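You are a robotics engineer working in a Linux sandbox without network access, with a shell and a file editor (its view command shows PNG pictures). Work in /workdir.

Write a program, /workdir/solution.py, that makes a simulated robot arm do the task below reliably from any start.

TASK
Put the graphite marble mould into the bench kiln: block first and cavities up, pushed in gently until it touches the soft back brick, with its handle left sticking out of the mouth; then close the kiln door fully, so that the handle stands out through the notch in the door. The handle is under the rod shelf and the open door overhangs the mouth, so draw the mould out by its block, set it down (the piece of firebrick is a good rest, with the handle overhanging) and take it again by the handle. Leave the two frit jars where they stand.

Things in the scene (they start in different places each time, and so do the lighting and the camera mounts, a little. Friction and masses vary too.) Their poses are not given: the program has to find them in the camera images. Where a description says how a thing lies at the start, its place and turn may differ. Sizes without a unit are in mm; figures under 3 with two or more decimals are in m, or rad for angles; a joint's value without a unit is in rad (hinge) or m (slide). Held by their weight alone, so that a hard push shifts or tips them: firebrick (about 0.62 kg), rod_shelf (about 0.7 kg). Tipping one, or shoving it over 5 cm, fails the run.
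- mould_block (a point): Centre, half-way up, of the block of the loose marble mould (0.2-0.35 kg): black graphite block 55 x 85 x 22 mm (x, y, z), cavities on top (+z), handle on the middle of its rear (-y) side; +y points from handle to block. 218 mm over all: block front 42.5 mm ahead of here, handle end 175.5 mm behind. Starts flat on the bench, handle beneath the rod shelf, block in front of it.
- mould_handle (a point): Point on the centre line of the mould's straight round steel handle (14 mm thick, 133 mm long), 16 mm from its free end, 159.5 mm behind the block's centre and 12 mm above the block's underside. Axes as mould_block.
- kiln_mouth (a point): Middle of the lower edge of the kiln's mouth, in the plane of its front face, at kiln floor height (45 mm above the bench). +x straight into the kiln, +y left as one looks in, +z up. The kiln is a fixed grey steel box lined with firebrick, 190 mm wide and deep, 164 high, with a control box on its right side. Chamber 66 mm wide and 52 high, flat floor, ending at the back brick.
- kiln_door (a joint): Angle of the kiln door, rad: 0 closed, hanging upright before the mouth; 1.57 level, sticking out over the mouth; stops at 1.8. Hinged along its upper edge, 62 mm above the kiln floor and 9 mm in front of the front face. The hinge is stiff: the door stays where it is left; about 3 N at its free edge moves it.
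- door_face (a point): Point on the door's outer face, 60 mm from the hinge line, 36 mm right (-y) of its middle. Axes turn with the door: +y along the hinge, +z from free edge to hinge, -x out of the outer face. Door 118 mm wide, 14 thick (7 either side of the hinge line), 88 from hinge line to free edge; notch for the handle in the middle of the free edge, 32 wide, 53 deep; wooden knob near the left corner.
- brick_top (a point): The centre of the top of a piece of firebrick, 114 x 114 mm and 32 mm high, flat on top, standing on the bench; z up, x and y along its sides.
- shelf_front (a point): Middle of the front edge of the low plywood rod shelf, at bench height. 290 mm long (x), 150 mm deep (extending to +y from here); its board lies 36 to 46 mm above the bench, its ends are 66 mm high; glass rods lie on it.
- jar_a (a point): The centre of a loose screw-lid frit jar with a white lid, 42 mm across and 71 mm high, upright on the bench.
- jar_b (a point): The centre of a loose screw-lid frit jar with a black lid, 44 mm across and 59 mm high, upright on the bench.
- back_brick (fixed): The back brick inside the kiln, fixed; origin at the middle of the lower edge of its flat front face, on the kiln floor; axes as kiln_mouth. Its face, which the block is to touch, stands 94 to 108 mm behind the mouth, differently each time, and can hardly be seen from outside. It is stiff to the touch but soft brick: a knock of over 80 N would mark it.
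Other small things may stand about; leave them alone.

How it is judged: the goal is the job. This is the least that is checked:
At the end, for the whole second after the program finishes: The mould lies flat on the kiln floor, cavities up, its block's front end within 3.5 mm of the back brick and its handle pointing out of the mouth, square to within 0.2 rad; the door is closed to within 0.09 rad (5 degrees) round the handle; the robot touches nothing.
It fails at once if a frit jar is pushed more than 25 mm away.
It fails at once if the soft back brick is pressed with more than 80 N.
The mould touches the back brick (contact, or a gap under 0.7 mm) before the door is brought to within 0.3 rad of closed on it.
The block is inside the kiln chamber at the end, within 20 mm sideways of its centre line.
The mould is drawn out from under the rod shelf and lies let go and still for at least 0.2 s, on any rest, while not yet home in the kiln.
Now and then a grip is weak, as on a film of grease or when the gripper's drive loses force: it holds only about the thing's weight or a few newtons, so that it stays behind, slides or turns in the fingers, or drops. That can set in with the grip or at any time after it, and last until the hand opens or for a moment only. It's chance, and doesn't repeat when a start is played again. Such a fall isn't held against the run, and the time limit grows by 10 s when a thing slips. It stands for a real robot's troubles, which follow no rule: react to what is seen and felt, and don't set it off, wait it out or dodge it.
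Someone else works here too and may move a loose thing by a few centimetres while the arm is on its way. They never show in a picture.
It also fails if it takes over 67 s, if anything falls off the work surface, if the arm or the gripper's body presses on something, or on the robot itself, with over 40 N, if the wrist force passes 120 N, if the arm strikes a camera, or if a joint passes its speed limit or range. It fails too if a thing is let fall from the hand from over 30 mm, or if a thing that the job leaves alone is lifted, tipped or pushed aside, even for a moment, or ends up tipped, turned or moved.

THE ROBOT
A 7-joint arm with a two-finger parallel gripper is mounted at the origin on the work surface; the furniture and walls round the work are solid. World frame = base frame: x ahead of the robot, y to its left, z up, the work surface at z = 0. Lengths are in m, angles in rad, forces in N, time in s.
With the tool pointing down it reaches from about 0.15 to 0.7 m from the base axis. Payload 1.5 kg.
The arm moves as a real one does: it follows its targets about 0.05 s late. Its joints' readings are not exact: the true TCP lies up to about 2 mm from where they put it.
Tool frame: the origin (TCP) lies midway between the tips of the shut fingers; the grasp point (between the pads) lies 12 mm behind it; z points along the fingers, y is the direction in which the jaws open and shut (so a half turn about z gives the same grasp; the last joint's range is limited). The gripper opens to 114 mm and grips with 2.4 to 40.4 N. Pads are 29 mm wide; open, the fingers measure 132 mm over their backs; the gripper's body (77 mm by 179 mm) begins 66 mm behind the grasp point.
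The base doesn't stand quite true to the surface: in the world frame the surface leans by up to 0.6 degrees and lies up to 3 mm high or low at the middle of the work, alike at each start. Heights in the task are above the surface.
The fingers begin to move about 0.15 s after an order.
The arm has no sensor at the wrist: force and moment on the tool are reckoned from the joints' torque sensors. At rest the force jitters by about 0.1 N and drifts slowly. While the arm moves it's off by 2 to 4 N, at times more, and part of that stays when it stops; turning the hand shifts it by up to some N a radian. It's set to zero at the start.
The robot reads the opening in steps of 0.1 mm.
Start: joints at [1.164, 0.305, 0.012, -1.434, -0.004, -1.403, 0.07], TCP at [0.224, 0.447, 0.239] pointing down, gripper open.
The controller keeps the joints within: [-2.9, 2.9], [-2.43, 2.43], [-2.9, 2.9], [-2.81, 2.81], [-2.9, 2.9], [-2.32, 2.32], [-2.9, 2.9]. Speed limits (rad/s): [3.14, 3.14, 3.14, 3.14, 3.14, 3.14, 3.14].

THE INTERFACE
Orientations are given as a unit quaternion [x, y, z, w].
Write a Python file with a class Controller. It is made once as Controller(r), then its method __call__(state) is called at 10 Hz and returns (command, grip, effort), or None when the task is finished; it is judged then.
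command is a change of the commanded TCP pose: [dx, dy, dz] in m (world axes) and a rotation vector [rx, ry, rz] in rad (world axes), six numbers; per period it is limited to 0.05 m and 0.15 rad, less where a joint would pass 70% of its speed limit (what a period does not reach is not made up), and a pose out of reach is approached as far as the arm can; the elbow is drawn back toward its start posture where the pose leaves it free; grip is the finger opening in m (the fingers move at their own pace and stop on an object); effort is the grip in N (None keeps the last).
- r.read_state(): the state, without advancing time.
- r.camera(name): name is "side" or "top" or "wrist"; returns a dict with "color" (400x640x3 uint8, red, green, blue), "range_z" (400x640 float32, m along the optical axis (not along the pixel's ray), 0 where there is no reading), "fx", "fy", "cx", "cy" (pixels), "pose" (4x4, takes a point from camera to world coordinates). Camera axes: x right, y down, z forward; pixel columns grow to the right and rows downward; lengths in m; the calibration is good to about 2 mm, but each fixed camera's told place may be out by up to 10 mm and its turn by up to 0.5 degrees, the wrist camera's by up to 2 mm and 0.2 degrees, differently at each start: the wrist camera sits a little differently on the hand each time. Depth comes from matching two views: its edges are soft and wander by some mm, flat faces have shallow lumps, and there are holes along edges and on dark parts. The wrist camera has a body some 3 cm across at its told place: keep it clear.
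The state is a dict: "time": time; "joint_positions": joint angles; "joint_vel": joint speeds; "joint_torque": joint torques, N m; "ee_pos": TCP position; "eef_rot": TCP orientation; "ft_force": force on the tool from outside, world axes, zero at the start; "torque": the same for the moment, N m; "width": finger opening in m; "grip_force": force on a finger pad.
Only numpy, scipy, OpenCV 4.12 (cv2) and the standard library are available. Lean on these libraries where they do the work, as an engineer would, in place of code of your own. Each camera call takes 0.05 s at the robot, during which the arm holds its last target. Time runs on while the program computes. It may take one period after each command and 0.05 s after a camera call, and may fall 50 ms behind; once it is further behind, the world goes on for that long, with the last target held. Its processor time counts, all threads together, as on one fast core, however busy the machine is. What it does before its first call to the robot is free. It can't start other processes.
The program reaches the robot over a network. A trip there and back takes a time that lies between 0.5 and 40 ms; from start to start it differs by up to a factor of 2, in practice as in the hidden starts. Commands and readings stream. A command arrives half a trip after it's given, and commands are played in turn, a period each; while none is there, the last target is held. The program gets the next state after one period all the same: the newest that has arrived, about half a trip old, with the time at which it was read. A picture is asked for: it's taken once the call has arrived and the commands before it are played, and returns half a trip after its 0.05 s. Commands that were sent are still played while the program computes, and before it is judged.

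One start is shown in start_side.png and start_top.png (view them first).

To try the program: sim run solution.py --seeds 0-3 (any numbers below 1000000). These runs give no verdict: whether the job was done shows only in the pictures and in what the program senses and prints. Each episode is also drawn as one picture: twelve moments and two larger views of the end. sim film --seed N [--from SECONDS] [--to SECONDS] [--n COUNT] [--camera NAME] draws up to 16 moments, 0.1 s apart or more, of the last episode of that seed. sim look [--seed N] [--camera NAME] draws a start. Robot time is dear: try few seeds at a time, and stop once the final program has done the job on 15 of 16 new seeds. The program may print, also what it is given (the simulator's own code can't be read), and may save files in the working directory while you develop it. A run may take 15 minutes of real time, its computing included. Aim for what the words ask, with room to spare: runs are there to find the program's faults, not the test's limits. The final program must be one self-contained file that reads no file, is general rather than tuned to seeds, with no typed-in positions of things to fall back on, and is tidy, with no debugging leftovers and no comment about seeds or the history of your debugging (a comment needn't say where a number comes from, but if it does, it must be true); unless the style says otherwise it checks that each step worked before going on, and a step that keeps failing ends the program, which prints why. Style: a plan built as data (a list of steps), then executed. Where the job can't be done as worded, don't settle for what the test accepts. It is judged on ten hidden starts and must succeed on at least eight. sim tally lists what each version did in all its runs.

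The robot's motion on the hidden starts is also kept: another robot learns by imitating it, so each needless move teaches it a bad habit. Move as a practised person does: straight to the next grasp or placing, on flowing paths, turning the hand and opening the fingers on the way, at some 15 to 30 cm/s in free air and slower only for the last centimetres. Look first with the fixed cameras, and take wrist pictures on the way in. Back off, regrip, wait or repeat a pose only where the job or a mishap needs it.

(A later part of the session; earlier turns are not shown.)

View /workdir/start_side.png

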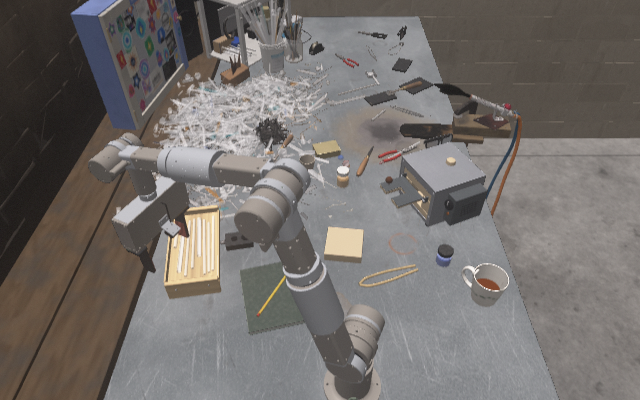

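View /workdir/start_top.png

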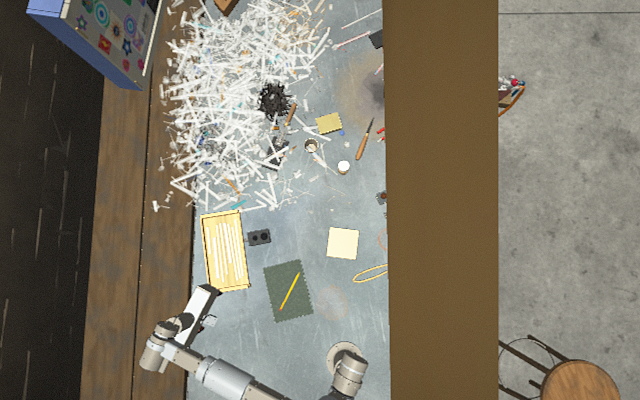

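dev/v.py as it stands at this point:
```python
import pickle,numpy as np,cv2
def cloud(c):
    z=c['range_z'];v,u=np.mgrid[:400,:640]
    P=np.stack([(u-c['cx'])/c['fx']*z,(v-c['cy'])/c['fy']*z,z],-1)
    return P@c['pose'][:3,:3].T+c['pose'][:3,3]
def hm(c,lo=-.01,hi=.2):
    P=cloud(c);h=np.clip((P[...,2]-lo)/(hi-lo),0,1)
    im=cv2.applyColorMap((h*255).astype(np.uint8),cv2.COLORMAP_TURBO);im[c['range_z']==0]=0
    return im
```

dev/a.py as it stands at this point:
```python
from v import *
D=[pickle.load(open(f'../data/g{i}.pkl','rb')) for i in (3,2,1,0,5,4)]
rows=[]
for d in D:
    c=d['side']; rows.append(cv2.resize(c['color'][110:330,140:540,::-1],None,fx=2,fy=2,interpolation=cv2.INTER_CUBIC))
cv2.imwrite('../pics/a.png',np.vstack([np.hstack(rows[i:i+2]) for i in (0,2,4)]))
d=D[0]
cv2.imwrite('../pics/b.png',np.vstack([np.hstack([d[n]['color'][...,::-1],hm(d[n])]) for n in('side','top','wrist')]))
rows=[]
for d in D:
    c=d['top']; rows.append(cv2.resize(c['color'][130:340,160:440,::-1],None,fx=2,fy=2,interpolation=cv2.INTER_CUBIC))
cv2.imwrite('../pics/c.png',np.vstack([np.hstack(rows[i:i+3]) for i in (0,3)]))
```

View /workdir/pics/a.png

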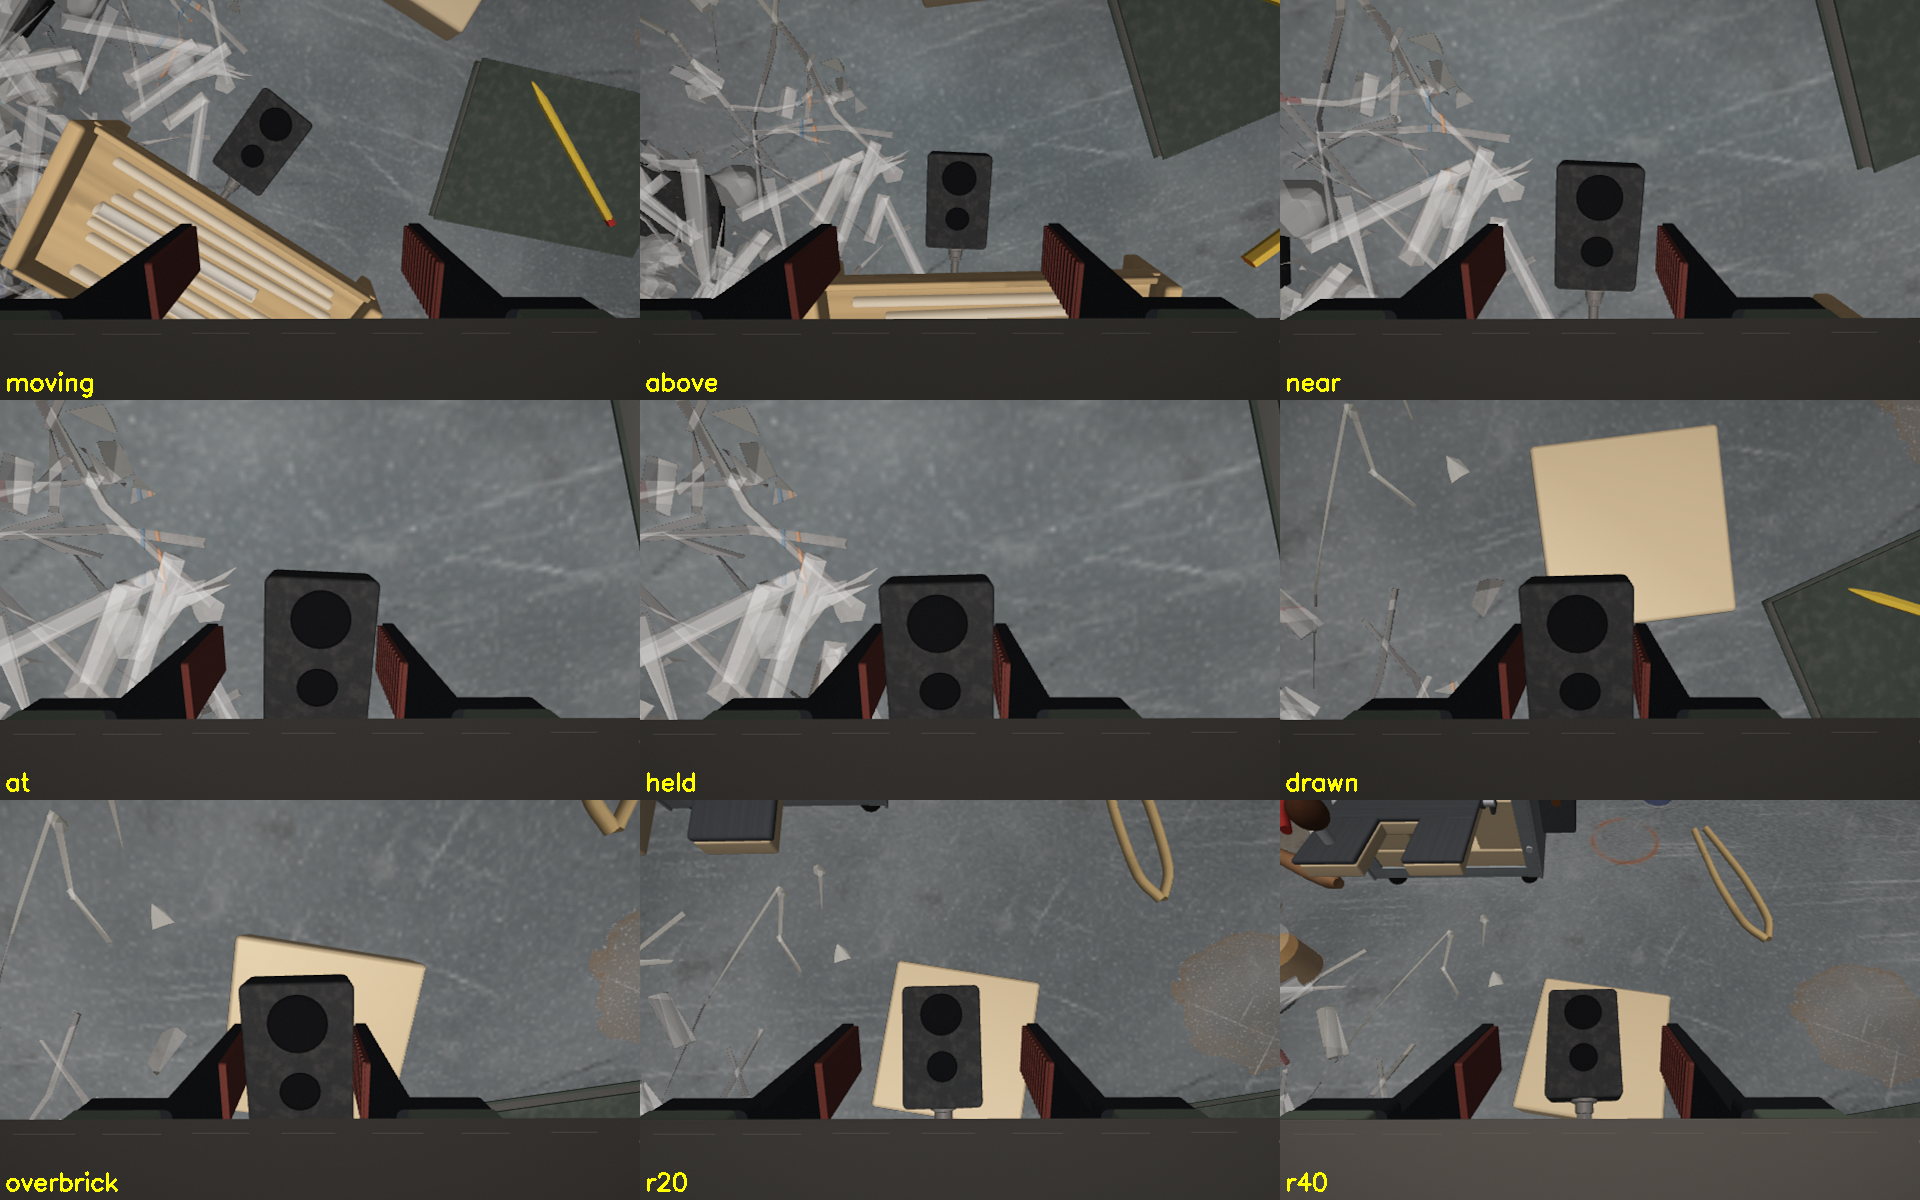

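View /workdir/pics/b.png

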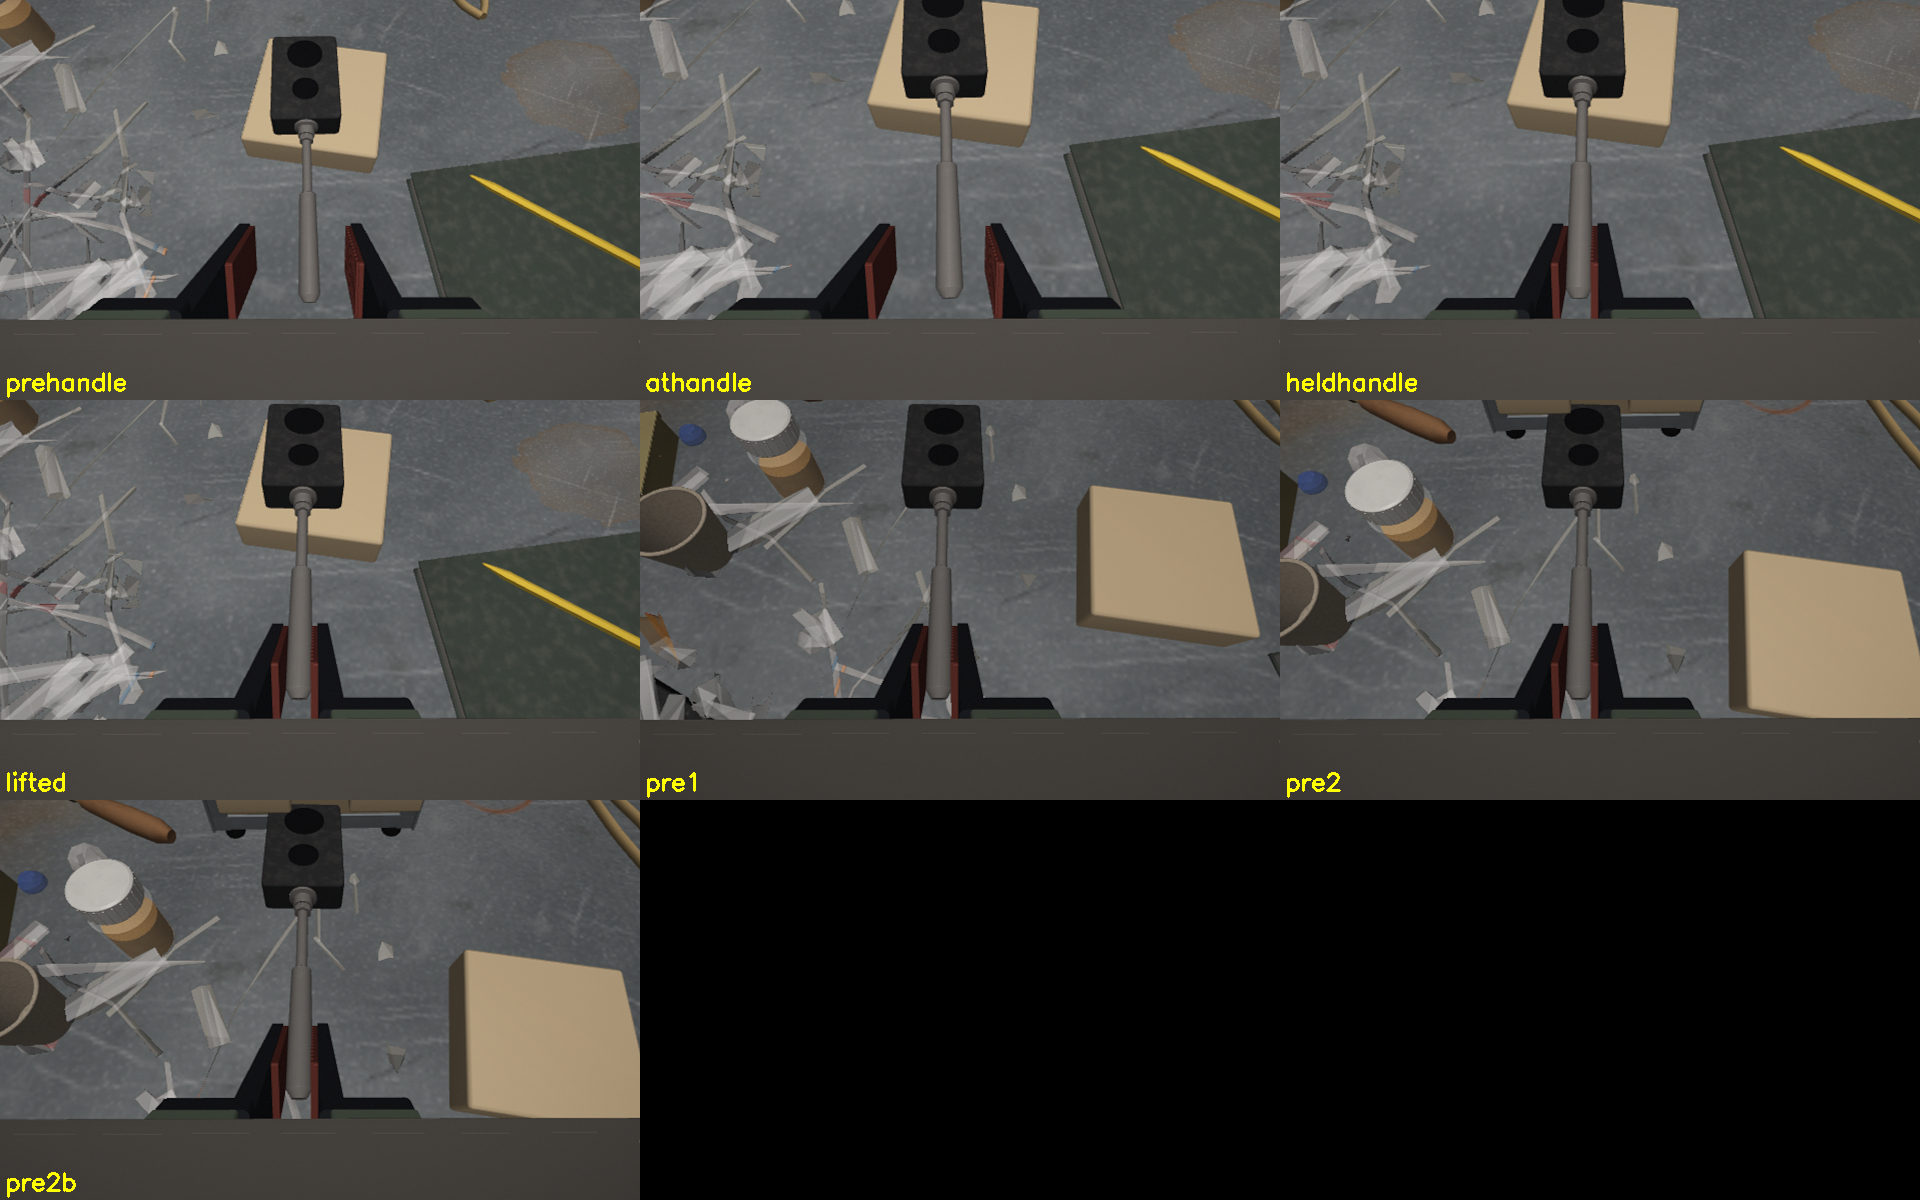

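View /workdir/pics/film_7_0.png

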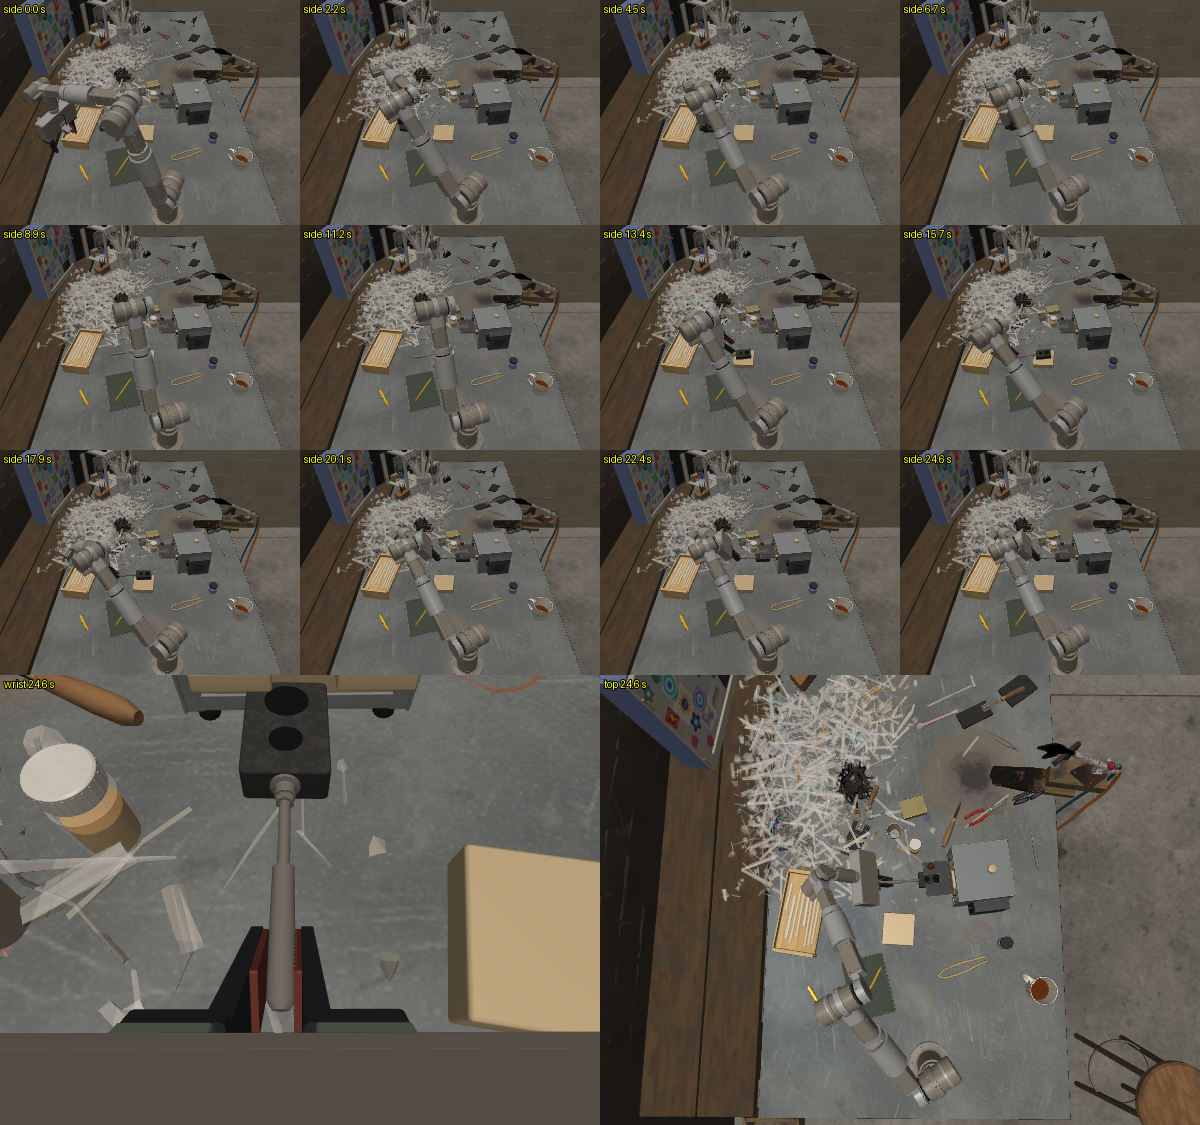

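```bash
cd /workdir/dev; cp ../data/ex.pkl ../data/ex0.pkl; python3 - <<'E'
s=open('explore.py').read()
s=s[:s.index("        a=d(-100)")]+'''        k=d(-60.5);f=fw(k);m=np.array([.660,-.232,0])-f*.095;l=np.cross(UP,f)
        s.grip=.0
        yield from s.go(m-f*.22+UP*.10,k,d(70),3.5);yield from s.wait(.3);s.pic('k70')
        yield from s.go(m-f*.247+UP*.085,k,d(41),1.2);yield from s.wait(.2);s.pic('k41')
        yield from s.go(m-f*.215+UP*.085,k,d(41),.6);yield from s.wait(.2);s.pic('k41b')
        yield from s.go(m-f*.12+UP*.06,k,d(40),1.);yield from s.wait(.2);s.pic('home')
        yield from s.go(m-f*.14+UP*.15,k,d(40),1.);yield from s.wait(.2);s.pic('up')
        yield from s.go(m-f*.08+UP*.16-l*.036,k,d(35),1.);yield from s.wait(.2);s.pic('over')
'''
open('explore2.py','w').write(s)
E
cd ..; sim run dev/explore2.py --seeds 1; cd dev; cp ../data/ex.pkl ../data/ex1.pkl; python3 - <<'E'
from v import *
log,pics=pickle.load(open('../data/ex1.pkl','rb'))
I=[cv2.resize(p[2]['color'][...,::-1],None,fx=1.5,fy=1.5) for p in pics]
cv2.imwrite('../pics/a.png',np.vstack([np.hstack(I[i:i+2]) for i in range(0,6,2)]))
I=[cv2.resize(hm(p[2],-.01,.17),None,fx=1.5,fy=1.5) for p in pics]
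cv2.imwrite('../pics/b.png',np.vstack([np.hstack(I[i:i+2]) for i in range(0,6,2)]))
E
```

View /workdir/pics/a.png

View /workdir/pics/b.png

```text
seed 1: ran (11.3 s)
  peaks (forces smoothed over 0.04 s; joint_speed as a share of its limit): {'wrist_N': 1.48, 'joint_speed': 0.42}
seed 1 drawn, picture: /workdir/pics/film_8_1.png
1 run
```

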